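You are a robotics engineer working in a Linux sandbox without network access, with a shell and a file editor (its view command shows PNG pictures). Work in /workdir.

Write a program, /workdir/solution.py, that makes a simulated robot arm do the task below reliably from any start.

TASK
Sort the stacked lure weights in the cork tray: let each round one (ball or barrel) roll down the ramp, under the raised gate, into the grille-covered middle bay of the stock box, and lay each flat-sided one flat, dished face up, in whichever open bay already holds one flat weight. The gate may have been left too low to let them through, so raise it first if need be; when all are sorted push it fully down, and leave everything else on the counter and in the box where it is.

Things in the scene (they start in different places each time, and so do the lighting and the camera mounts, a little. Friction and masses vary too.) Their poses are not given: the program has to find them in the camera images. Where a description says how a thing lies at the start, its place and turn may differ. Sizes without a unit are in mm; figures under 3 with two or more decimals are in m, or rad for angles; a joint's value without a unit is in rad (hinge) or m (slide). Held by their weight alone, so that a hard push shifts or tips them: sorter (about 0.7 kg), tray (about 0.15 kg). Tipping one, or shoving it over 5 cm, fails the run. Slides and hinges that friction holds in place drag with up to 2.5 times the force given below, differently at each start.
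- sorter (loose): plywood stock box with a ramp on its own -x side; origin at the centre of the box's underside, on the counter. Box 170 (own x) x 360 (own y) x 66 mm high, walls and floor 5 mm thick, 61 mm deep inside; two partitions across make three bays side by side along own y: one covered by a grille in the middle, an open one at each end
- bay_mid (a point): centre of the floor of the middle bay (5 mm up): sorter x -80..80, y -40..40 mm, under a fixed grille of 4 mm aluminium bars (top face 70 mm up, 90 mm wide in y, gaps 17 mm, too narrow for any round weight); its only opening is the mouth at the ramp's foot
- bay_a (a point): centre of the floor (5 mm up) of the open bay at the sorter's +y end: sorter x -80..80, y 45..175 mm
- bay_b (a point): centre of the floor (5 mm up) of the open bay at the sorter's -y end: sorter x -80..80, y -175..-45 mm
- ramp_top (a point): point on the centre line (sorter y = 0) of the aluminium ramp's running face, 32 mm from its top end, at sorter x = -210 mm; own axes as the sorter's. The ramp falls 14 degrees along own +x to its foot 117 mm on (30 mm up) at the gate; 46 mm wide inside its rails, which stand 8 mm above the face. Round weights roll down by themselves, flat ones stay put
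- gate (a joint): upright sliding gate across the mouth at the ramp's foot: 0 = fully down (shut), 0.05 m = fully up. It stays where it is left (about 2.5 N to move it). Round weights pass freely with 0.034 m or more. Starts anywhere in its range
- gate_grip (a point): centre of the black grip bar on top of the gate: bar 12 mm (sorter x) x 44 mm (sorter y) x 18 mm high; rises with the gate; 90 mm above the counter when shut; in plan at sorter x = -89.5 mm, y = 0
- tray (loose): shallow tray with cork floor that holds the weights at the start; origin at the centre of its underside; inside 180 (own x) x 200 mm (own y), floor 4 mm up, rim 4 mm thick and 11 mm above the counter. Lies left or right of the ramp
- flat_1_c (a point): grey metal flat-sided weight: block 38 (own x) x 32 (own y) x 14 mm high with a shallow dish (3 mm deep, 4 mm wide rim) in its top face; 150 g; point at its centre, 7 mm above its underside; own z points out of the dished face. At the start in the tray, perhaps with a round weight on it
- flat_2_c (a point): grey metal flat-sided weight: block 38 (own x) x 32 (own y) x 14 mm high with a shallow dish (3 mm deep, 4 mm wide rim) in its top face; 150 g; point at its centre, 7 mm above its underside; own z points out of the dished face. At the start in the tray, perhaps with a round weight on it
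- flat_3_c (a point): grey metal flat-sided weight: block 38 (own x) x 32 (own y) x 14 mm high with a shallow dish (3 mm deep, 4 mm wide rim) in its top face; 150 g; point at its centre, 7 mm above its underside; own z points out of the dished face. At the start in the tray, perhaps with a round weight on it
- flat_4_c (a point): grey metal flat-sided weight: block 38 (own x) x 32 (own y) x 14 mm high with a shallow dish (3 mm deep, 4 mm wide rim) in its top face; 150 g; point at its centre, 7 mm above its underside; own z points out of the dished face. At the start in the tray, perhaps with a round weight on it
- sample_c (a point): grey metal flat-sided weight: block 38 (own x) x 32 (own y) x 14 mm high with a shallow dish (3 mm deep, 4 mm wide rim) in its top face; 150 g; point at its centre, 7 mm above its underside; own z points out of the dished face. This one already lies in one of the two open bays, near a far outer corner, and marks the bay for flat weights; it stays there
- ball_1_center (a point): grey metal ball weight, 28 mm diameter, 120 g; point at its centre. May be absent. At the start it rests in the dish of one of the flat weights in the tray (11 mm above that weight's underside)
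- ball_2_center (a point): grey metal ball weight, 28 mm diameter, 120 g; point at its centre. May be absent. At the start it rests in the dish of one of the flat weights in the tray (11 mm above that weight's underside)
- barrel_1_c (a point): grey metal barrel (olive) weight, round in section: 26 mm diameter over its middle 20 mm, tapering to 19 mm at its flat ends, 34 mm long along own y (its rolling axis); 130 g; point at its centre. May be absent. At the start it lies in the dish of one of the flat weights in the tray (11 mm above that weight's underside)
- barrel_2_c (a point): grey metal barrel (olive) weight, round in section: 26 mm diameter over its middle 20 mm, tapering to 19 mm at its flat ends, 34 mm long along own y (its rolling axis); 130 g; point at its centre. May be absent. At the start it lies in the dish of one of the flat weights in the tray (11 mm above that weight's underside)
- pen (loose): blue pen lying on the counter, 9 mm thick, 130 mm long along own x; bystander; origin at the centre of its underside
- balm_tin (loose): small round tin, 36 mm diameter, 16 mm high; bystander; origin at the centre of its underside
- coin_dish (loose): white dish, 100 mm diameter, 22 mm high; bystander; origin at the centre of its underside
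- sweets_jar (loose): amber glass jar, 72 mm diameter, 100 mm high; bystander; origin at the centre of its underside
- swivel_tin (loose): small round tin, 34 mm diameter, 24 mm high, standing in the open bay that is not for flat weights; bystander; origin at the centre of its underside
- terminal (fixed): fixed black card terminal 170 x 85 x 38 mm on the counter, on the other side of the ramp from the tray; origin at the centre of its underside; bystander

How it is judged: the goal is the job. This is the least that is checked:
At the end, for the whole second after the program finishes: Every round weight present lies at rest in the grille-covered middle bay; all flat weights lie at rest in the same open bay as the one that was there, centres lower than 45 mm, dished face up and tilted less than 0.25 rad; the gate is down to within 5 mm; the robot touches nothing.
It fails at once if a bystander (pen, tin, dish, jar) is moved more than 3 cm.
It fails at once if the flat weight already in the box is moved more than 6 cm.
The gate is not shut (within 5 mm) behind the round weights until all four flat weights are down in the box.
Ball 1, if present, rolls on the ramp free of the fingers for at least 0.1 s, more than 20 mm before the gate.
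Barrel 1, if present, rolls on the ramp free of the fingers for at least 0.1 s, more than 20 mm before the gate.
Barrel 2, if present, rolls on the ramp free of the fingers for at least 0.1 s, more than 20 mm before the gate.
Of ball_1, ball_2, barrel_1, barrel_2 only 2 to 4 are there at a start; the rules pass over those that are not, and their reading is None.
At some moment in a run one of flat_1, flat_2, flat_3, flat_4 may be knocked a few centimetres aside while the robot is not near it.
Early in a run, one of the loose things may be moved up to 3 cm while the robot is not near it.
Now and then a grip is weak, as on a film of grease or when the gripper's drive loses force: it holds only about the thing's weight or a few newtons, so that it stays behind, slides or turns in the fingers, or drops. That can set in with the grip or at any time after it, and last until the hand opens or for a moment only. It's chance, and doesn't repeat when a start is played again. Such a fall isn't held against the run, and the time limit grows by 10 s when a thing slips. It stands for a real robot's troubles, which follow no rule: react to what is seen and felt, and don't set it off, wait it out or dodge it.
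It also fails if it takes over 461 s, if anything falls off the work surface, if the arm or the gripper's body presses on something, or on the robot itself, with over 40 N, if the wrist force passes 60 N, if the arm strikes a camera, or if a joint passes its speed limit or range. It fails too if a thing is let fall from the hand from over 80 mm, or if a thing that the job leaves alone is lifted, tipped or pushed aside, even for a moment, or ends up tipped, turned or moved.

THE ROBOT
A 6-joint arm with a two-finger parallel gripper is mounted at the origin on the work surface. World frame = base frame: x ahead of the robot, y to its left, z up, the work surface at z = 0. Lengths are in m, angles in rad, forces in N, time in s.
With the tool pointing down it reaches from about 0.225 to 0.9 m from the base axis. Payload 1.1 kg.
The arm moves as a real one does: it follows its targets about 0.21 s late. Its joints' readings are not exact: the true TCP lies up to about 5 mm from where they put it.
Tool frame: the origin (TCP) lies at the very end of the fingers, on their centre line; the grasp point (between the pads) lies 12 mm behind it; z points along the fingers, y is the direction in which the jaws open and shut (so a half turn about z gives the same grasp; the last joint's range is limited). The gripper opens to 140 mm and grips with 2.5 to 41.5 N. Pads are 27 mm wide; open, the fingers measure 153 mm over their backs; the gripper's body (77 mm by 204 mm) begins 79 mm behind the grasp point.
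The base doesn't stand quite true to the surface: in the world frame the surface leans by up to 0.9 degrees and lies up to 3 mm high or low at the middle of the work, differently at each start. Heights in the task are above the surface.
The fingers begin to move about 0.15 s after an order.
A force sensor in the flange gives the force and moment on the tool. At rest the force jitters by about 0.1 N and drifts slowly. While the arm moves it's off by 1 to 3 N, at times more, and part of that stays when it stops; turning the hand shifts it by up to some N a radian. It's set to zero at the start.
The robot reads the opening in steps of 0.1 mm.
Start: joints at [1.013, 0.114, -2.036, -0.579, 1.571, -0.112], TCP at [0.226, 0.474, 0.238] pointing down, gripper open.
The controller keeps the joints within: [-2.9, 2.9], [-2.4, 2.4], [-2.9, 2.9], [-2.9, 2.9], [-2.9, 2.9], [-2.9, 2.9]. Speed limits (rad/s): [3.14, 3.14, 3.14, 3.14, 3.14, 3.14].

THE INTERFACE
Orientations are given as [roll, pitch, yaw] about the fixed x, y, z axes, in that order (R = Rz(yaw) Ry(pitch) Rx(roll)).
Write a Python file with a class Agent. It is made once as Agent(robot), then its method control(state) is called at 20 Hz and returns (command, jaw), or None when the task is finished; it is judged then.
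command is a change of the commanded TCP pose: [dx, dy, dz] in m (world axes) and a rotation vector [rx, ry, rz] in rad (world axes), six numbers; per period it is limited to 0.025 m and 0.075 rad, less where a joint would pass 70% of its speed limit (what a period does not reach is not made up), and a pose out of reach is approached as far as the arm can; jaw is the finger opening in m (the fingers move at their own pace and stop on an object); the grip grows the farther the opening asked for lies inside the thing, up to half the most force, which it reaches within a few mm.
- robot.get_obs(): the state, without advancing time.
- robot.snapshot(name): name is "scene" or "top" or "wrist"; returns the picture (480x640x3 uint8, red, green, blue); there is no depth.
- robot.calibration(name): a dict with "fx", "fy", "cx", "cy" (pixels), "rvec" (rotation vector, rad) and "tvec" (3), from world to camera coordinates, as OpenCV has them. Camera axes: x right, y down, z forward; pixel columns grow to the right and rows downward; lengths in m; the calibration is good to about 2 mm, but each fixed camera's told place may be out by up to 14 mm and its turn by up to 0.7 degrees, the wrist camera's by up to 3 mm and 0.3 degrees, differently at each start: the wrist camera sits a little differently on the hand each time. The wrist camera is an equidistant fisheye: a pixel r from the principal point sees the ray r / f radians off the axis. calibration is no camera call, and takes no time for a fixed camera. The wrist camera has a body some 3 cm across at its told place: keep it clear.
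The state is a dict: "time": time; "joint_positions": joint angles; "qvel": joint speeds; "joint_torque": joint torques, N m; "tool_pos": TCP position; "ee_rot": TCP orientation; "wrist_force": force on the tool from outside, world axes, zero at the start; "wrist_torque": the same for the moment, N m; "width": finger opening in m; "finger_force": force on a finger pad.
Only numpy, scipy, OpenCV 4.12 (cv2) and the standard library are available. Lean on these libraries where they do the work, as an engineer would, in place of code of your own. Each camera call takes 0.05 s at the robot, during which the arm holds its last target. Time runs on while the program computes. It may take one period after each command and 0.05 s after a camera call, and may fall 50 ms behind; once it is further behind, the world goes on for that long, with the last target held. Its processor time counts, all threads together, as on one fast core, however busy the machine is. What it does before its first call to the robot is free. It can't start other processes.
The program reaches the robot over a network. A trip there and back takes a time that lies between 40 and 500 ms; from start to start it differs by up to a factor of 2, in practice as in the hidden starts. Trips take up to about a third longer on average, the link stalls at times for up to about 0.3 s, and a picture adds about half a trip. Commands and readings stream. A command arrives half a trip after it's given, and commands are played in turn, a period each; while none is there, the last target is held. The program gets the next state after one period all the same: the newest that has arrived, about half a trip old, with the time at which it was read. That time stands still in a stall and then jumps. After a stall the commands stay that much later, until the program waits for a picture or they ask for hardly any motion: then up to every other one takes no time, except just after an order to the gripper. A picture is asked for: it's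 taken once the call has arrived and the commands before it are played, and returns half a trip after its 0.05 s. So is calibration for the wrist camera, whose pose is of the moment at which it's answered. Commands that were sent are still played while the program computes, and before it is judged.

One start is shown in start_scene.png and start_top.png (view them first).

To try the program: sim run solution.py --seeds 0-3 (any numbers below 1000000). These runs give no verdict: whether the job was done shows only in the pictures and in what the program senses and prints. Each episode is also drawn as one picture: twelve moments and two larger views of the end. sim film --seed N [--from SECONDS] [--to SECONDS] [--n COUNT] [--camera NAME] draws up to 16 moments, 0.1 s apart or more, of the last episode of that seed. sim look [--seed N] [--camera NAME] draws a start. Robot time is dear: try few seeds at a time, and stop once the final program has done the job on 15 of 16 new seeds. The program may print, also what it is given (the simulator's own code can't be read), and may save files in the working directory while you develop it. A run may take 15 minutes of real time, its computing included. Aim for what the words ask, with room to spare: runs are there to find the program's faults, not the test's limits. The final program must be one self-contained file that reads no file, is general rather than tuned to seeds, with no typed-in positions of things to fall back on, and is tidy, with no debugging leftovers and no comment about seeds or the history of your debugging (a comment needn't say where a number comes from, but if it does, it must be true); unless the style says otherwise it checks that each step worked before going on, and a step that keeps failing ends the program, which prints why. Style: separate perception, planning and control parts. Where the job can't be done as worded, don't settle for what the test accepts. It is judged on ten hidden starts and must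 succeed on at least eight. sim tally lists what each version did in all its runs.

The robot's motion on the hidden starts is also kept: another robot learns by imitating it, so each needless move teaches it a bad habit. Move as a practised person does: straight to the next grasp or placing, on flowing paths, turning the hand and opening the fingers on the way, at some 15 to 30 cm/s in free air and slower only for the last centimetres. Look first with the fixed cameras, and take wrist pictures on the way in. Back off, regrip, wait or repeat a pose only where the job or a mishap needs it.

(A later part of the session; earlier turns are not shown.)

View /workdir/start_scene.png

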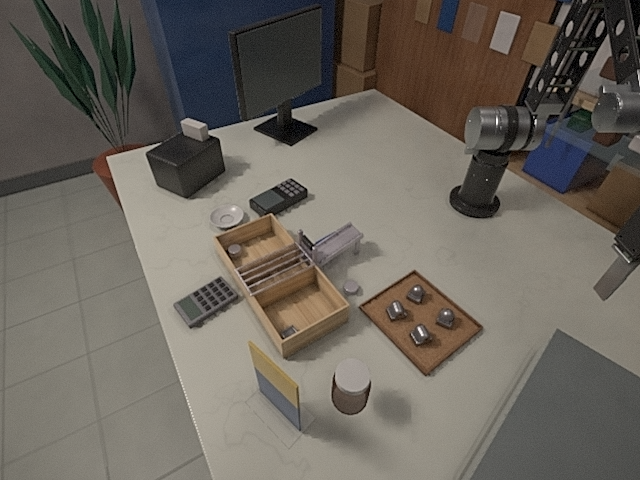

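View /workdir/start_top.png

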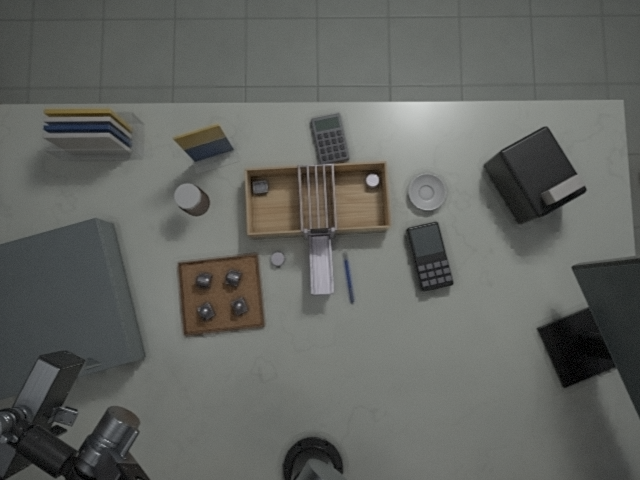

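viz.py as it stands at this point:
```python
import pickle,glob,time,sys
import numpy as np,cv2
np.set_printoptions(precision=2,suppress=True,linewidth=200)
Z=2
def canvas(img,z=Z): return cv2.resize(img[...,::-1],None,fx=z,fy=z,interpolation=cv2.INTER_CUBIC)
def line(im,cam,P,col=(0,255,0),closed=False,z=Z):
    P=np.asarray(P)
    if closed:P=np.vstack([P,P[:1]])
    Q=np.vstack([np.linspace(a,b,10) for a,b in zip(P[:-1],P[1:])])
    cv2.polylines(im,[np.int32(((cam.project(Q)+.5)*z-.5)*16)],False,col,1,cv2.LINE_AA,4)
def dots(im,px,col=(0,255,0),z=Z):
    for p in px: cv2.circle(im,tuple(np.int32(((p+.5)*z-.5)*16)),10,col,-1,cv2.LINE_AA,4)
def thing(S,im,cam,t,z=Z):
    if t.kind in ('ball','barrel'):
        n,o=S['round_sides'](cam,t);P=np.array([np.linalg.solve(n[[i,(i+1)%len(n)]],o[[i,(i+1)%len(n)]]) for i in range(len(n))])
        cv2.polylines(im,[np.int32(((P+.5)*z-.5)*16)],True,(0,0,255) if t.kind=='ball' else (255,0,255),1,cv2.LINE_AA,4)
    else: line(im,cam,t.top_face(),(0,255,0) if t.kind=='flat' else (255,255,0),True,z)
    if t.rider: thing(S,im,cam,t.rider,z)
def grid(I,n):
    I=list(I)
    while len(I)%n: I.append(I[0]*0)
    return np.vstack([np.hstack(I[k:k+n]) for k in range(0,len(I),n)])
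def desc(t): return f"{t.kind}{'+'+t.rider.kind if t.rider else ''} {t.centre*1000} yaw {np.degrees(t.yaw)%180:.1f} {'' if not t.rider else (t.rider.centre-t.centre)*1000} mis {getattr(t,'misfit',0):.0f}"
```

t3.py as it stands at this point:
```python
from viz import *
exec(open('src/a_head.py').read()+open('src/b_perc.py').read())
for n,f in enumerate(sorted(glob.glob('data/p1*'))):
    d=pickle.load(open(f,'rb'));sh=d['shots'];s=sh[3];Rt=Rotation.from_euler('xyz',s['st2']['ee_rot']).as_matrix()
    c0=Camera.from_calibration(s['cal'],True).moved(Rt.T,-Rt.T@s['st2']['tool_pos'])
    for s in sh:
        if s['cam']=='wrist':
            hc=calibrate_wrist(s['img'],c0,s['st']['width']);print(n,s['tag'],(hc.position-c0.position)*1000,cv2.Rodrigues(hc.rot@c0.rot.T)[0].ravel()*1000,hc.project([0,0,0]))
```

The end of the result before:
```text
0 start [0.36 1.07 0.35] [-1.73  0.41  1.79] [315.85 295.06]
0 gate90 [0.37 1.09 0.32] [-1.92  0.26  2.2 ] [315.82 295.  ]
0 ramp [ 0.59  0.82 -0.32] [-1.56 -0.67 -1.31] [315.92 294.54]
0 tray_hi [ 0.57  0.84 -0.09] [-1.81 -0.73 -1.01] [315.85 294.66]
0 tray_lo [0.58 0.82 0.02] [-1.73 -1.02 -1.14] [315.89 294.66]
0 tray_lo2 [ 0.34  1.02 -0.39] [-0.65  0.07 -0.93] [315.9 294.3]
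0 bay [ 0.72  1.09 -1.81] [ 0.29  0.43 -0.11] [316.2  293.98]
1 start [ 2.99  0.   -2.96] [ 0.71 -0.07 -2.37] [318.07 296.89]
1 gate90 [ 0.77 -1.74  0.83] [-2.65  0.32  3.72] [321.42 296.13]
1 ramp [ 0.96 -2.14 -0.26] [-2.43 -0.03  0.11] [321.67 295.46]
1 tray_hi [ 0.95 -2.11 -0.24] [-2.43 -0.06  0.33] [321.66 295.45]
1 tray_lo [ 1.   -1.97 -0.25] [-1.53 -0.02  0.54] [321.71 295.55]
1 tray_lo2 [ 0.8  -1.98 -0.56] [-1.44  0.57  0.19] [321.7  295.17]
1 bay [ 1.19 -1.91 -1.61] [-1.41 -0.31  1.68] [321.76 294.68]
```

```bash
cd /workdir; sed -i 's/s=sh\[2\];Rt/s=sh[3];Rt/' t1.py; sed -i "s/^    s=sh\[3\];Rt/    g=measure_gate(v,b)[0];im=canvas(v.image,8);[line(im,v.camera,b.to_world(rectangle(GATE_BAR_HALF,g+dz)+GATE_GRIP),(0,0,255),True,8) for dz in (-.009,.009)];dots(im,v.camera.project(b.to_world(box_edges(b.to_local(v.camera.position),0).points)),z=8);c=np.int32(v.camera.project(b.to_world([-.03,0,.07]))*8);cv2.imwrite(f's{n}.png',im[c[1]-450:c[1]+550,c[0]-500:c[0]+400])\n&/" t1.py; echo "cv2.imwrite('m.png',np.hstack([cv2.imread(f's{n}.png') for n in (0,1)]))" >> t1.py
OMP_NUM_THREADS=1 python3 t1.py | grep -v "^   [ftb]"
```

View /workdir/m.png

View /workdir/m0.png

```text
[661.6   19.07  -0.    62.49   0.    -0.  ] [ 362.07 -320.69   -0.    -77.89    0.     -0.  ] 0.4562098979949951
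0.1739654541015625
scene [676.36  -5.81 -21.36  68.4  -13.09   0.62] (np.float64(0.04900000000000005), np.float32(0.4273349))
handeye [0.37 1.09 0.32] 0.08277273178100586
gate90 [670.25  -2.43  -5.35  64.94   4.25   2.07] 0.04432201385498047
gate (np.float64(0.055500000000000056), np.float32(0.11912764)) 0.03437185287475586
   res [ 0.25 -0.2   9.    0.18  0.19  1.23  0.82  0.75]
ramp [669.15  -1.    -4.32  64.96   0.84   5.01] 0.036362409591674805
gate (np.float64(0.04750000000000005), np.float32(0.16563949)) 0.031442880630493164
   res [ 9.   -0.03 -0.08  0.06  0.01 -0.    0.6  -1.31]
tray_hi [ 366.45 -338.16    0.43  -71.7     5.44   12.7 ] 0.04035687446594238
0.18142080307006836
tray_lo [ 366.74 -338.15    0.32  -71.16    3.1    11.53] 0.04367423057556152
0.25680971145629883
tray_lo2 [ 366.83 -339.17    0.57  -72.17    4.34   13.37] 0.04939723014831543
0.2033698558807373
bay [669.86  -2.48  -4.35  65.53  -2.34   3.75] 0.03143429756164551
gate (np.float64(0.04000000000000004), np.float32(0.28222796)) 0.029505491256713867
   res [ 0.11  9.   -0.14 -0.16  0.03  0.38  0.6   0.52]
[646.57 -24.69   0.   -78.88  -0.    -0.  ] [ 405.68 -268.41    0.     46.15   -0.      0.  ] 0.40569543838500977
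0.17431044578552246
scene [616.66 -40.19 -10.08 -66.36 -14.13   1.06] (np.float64(0.03900000000000004), np.float32(0.24355912))
handeye [ 0.77 -1.74  0.83] 0.03829550743103027
gate90 [633.45 -28.9   -2.11 -67.81  14.47   0.1 ] 0.03302741050720215
gate (np.float64(0.03800000000000004), np.float32(0.42306784)) 0.032911062240600586
   res [ 0.11 -0.03  9.   -0.1  -0.04  0.61  0.63  0.48]
ramp [633.17 -27.42  -1.24 -68.51   5.18   5.05] 0.03670501708984375
gate (np.float64(0.04000000000000004), np.float32(0.22580275)) 0.03139090538024902
   res [ 9.   -0.07 -0.12  0.13  0.13  0.31  1.51  0.11]
tray_hi [ 396.21 -269.86   -1.32   55.66    8.31    4.92] 0.03737306594848633
0.17717742919921875
tray_lo [ 396.25 -270.15   -1.74   56.1    11.76    5.17] 0.024207115173339844
0.19232964515686035
tray_lo2 [ 396.46 -271.1    -0.99   56.34   10.21    5.62] 0.04061532020568848
0.2631981372833252
bay [633.63 -29.04  -0.66 -70.24   0.91   3.97] 0.04140830039978027
gate (np.float64(0.041500000000000044), np.float32(0.2569295)) 0.047528743743896484
   res [ 0.22  9.   -0.04 -1.12 -0.09  0.38  0.54  0.76]
```

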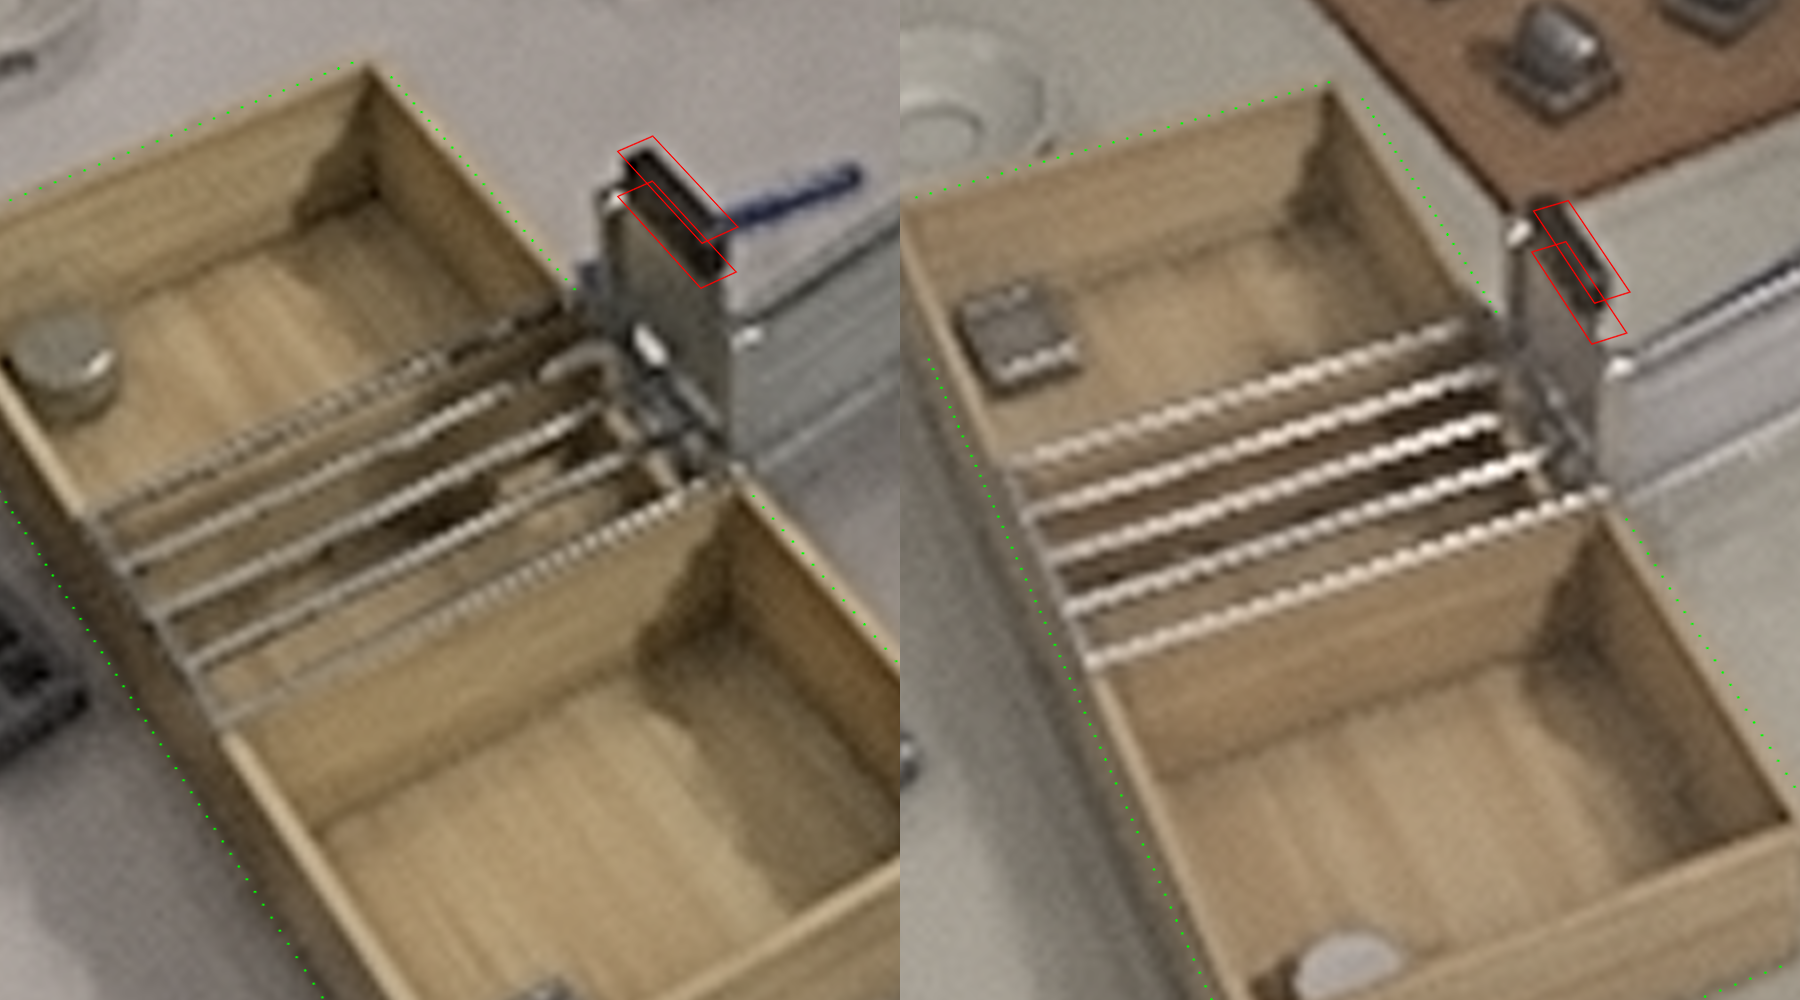

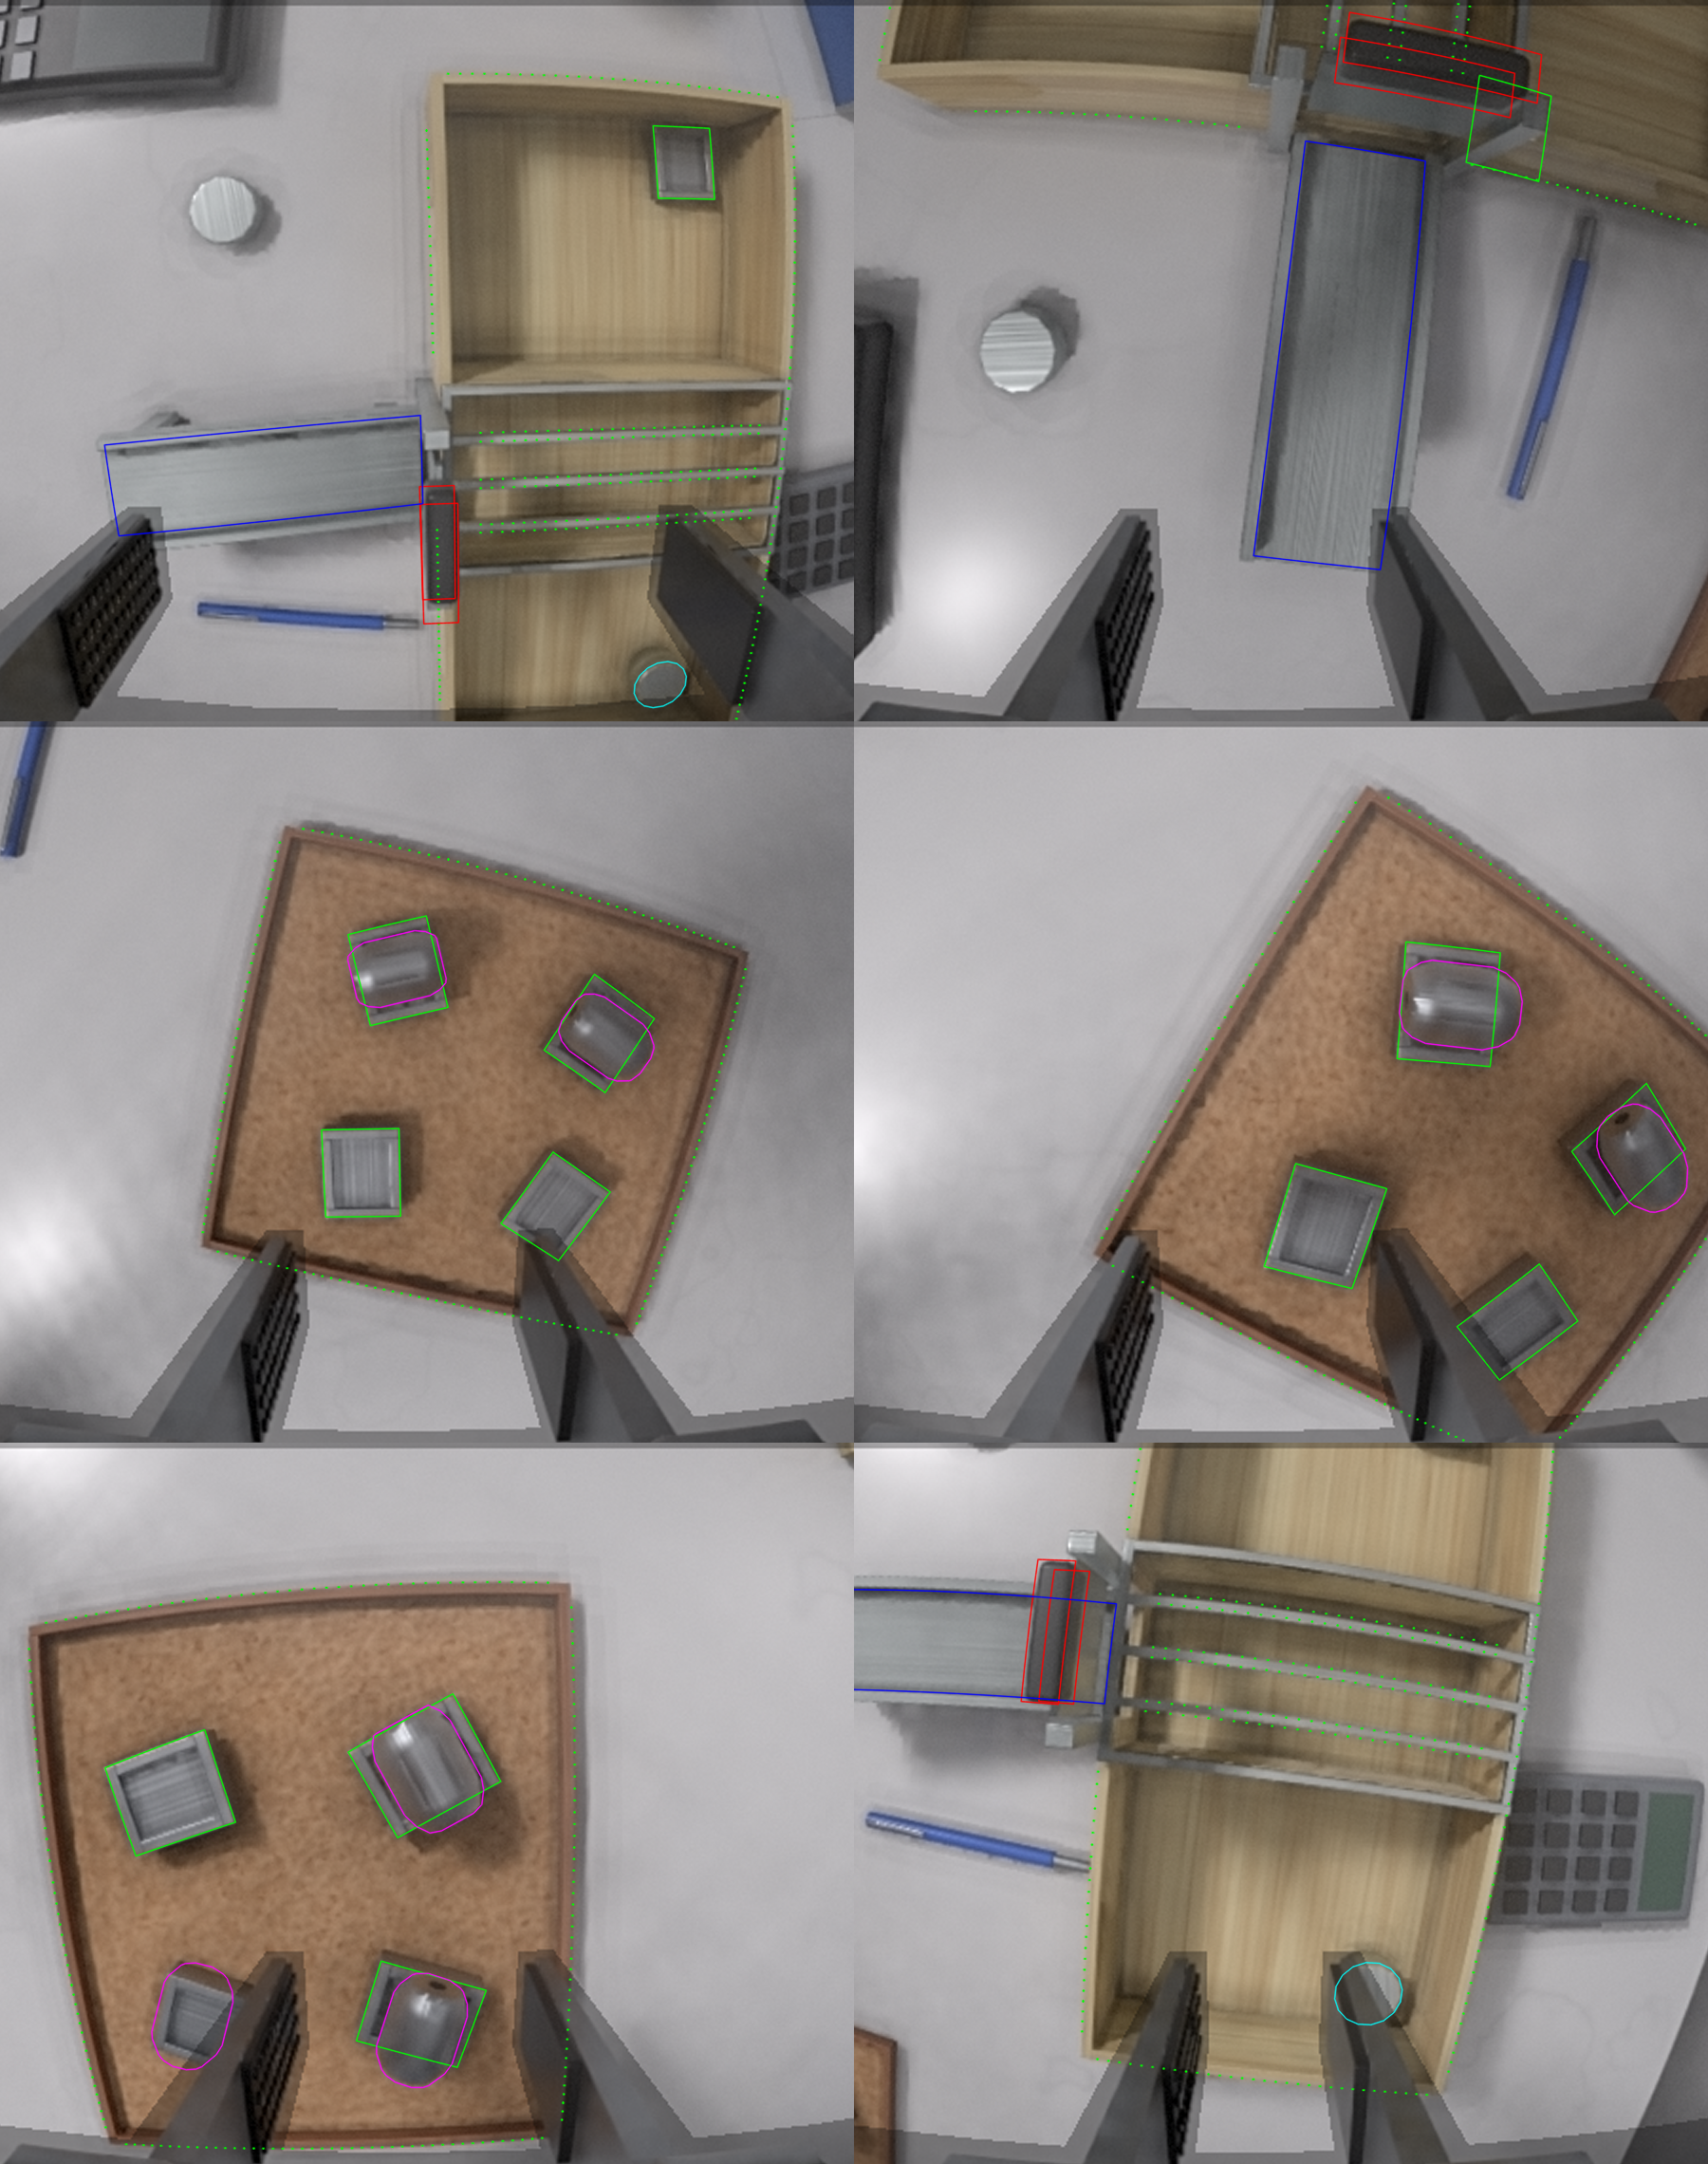

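```bash
cd /workdir; cat > t4.py <<'E'
from viz import *
exec(open('src/a_head.py').read()+open('src/b_perc.py').read())
def segs(eye):
    S={}
    for nm,z in (('top',.066),('bot',0)):
        c=rectangle(BOX_HALF,z)
        for k,n in enumerate(('endA','near','endB','far')):
            a,b=c[k],c[(k+1)%4];face=np.cross(b-a,UP)@(eye-a)>0
            if nm=='bot' and not face: continue
            if n=='near': S[nm+n+'1']=(a+.03*(b-a),a+.36*(b-a));S[nm+n+'2']=(b-.36*(b-a),b-.03*(b-a))
            else: S[nm+n]=(a+.03*(b-a),b-.03*(b-a))
    for s,n in ((1,'A'),(-1,'B')):
        c=rectangle(BAY_HALF,.066,(0,s*BAY_Y))
        for k,m in enumerate(('+y','-x','-y','+x')):
            if (k==2 and s>0) or (k==0 and s<0):continue
            a,b=c[k],c[(k+1)%4];S['in'+n+m]=(b-.05*(b-a),a+.05*(b-a))
    for y in GRILLE_BARS[1:-1]:
        for s in (1,-1): S[f'bar{y*1e3:.0f}{"+-"[s<0]}']=[(x*s,y+s*.002,GRILLE_TOP) for x in (-.07,.07)]
    return S
out=[]
for n,f in enumerate(sorted(glob.glob('data/p1*'))):
    d=pickle.load(open(f,'rb'));sh=d['shots'];s=sh[3];Rt=Rotation.from_euler('xyz',s['st2']['ee_rot']).as_matrix()
    c0=Camera.from_calibration(s['cal'],True).moved(Rt.T,-Rt.T@s['st2']['tool_pos']);hc=calibrate_wrist(s['img'],c0,s['st']['width'])
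    fr0=Frame(np.array([[670,-2,-4,65,4,12],[633,-28,-1,-68,10,5]][n])/1000)
    for s in (sh[3],sh[4],sh[11]):
        st=s['st'];cam=hc.moved(Rotation.from_euler('xyz',st['ee_rot']).as_matrix(),st['tool_pos']);v=View(s['img'],cam,hand_outlines(hc,st['width']))
        S=segs(fr0.to_local(cam.position));pr=lambda p,P:cam.project(Frame(p).to_world(P))
        p,sup=fit_edges(v,v.warmth,Edges(S.values(),.005),pr,fr0.params,fr0.params,np.array([.05,.05,.005,.3,.02,.02]),6,reaches=(4,3,2,2,2))
        print(s['tag'],p*1000,sup);im=canvas(v.image,3);r=''
        for k,sg in S.items():
            e=Edges([sg],.005);px,nr=e.locate(pr,p);o,ss,seen=edge_profiles(v,v.warmth,px,nr,3,True);ok=ss.max(1)>1.5;off=(ss**4@o)/((ss**4).sum(1)+1e-9);dots(im,px,z=3)
            if ok.sum()>3:r+=f'{k}:{np.median(off[ok]):.1f}({np.median(ss.max(1)[ok]):.0f}) '
        print('   ',r)
        if s is sh[3]:out.append(im[:1300,750:1700])
cv2.imwrite('m.png',np.hstack(out))
E
python3 t4.py
```

View /workdir/m.png

```text
gate90 [670.16  -1.93  -6.31  66.3   16.41  12.57] 0.5753086419753086
    topendA:-0.2(7) topnear1:-2.0(5) topnear2:-1.9(6) topfar:0.6(7) botnear1:0.3(5) botnear2:0.1(6) inA+y:-0.5(2) inA-x:-0.1(3) inB-x:0.1(2) bar-22+:1.6(6) bar-22-:-0.0(6) bar0+:1.0(7) bar0-:0.6(7) bar22+:-0.0(7) bar22-:1.4(8) 
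ramp [669.06  -1.45  -4.62  65.56   4.49  14.61] 0.3894230769230769
    topendA:-0.1(7) topnear2:-0.2(2) topendB:-0.0(6) botnear1:0.1(5) botnear2:0.0(3) inA-x:0.1(2) bar22-:0.3(4) 
bay [669.45  -2.4   -4.15  65.7   -2.39  13.25] 0.5565217391304348
    topnear1:-0.2(7) topnear2:0.0(9) topendB:-0.2(9) topfar:0.1(7) bar-22+:1.3(8) bar-22-:-0.6(8) bar0+:0.1(7) bar0-:0.9(8) bar22+:-1.0(5) bar22-:1.9(6) 
gate90 [632.98 -27.6   -4.68 -67.8   47.97   5.6 ] 0.7071240105540897
    topendA:-0.1(7) topnear1:-0.0(7) topnear2:-0.1(6) topfar:0.2(7) inA+y:-1.5(2) inA-x:-0.9(2) bar-22+:1.1(8) bar-22-:0.1(10) bar0+:0.7(8) bar0-:0.6(9) bar22+:0.0(7) bar22-:1.1(8) 
ramp [633.11 -27.78  -1.05 -67.73  10.79   3.02] 0.35833333333333334
    topendA:-0.1(7) topnear1:-0.7(2) topnear2:-0.6(2) topendB:-0.2(6) botnear1:0.2(4) botnear2:0.1(3) inA-x:-0.5(2) bar-22+:1.6(7) bar-22-:-0.9(6) bar0+:0.3(7) bar0-:0.4(8) bar22+:-1.5(7) bar22-:1.9(7) 
bay [633.03 -28.6   -0.2  -69.25   5.25  16.53] 0.4820359281437126
    topnear2:-0.1(7) topendB:-0.2(7) topfar:0.2(6) bar-22+:0.7(9) bar-22-:-0.0(9) bar0+:-0.4(8) bar0-:1.4(8) bar22+:-1.4(7) bar22-:2.3(8)
```

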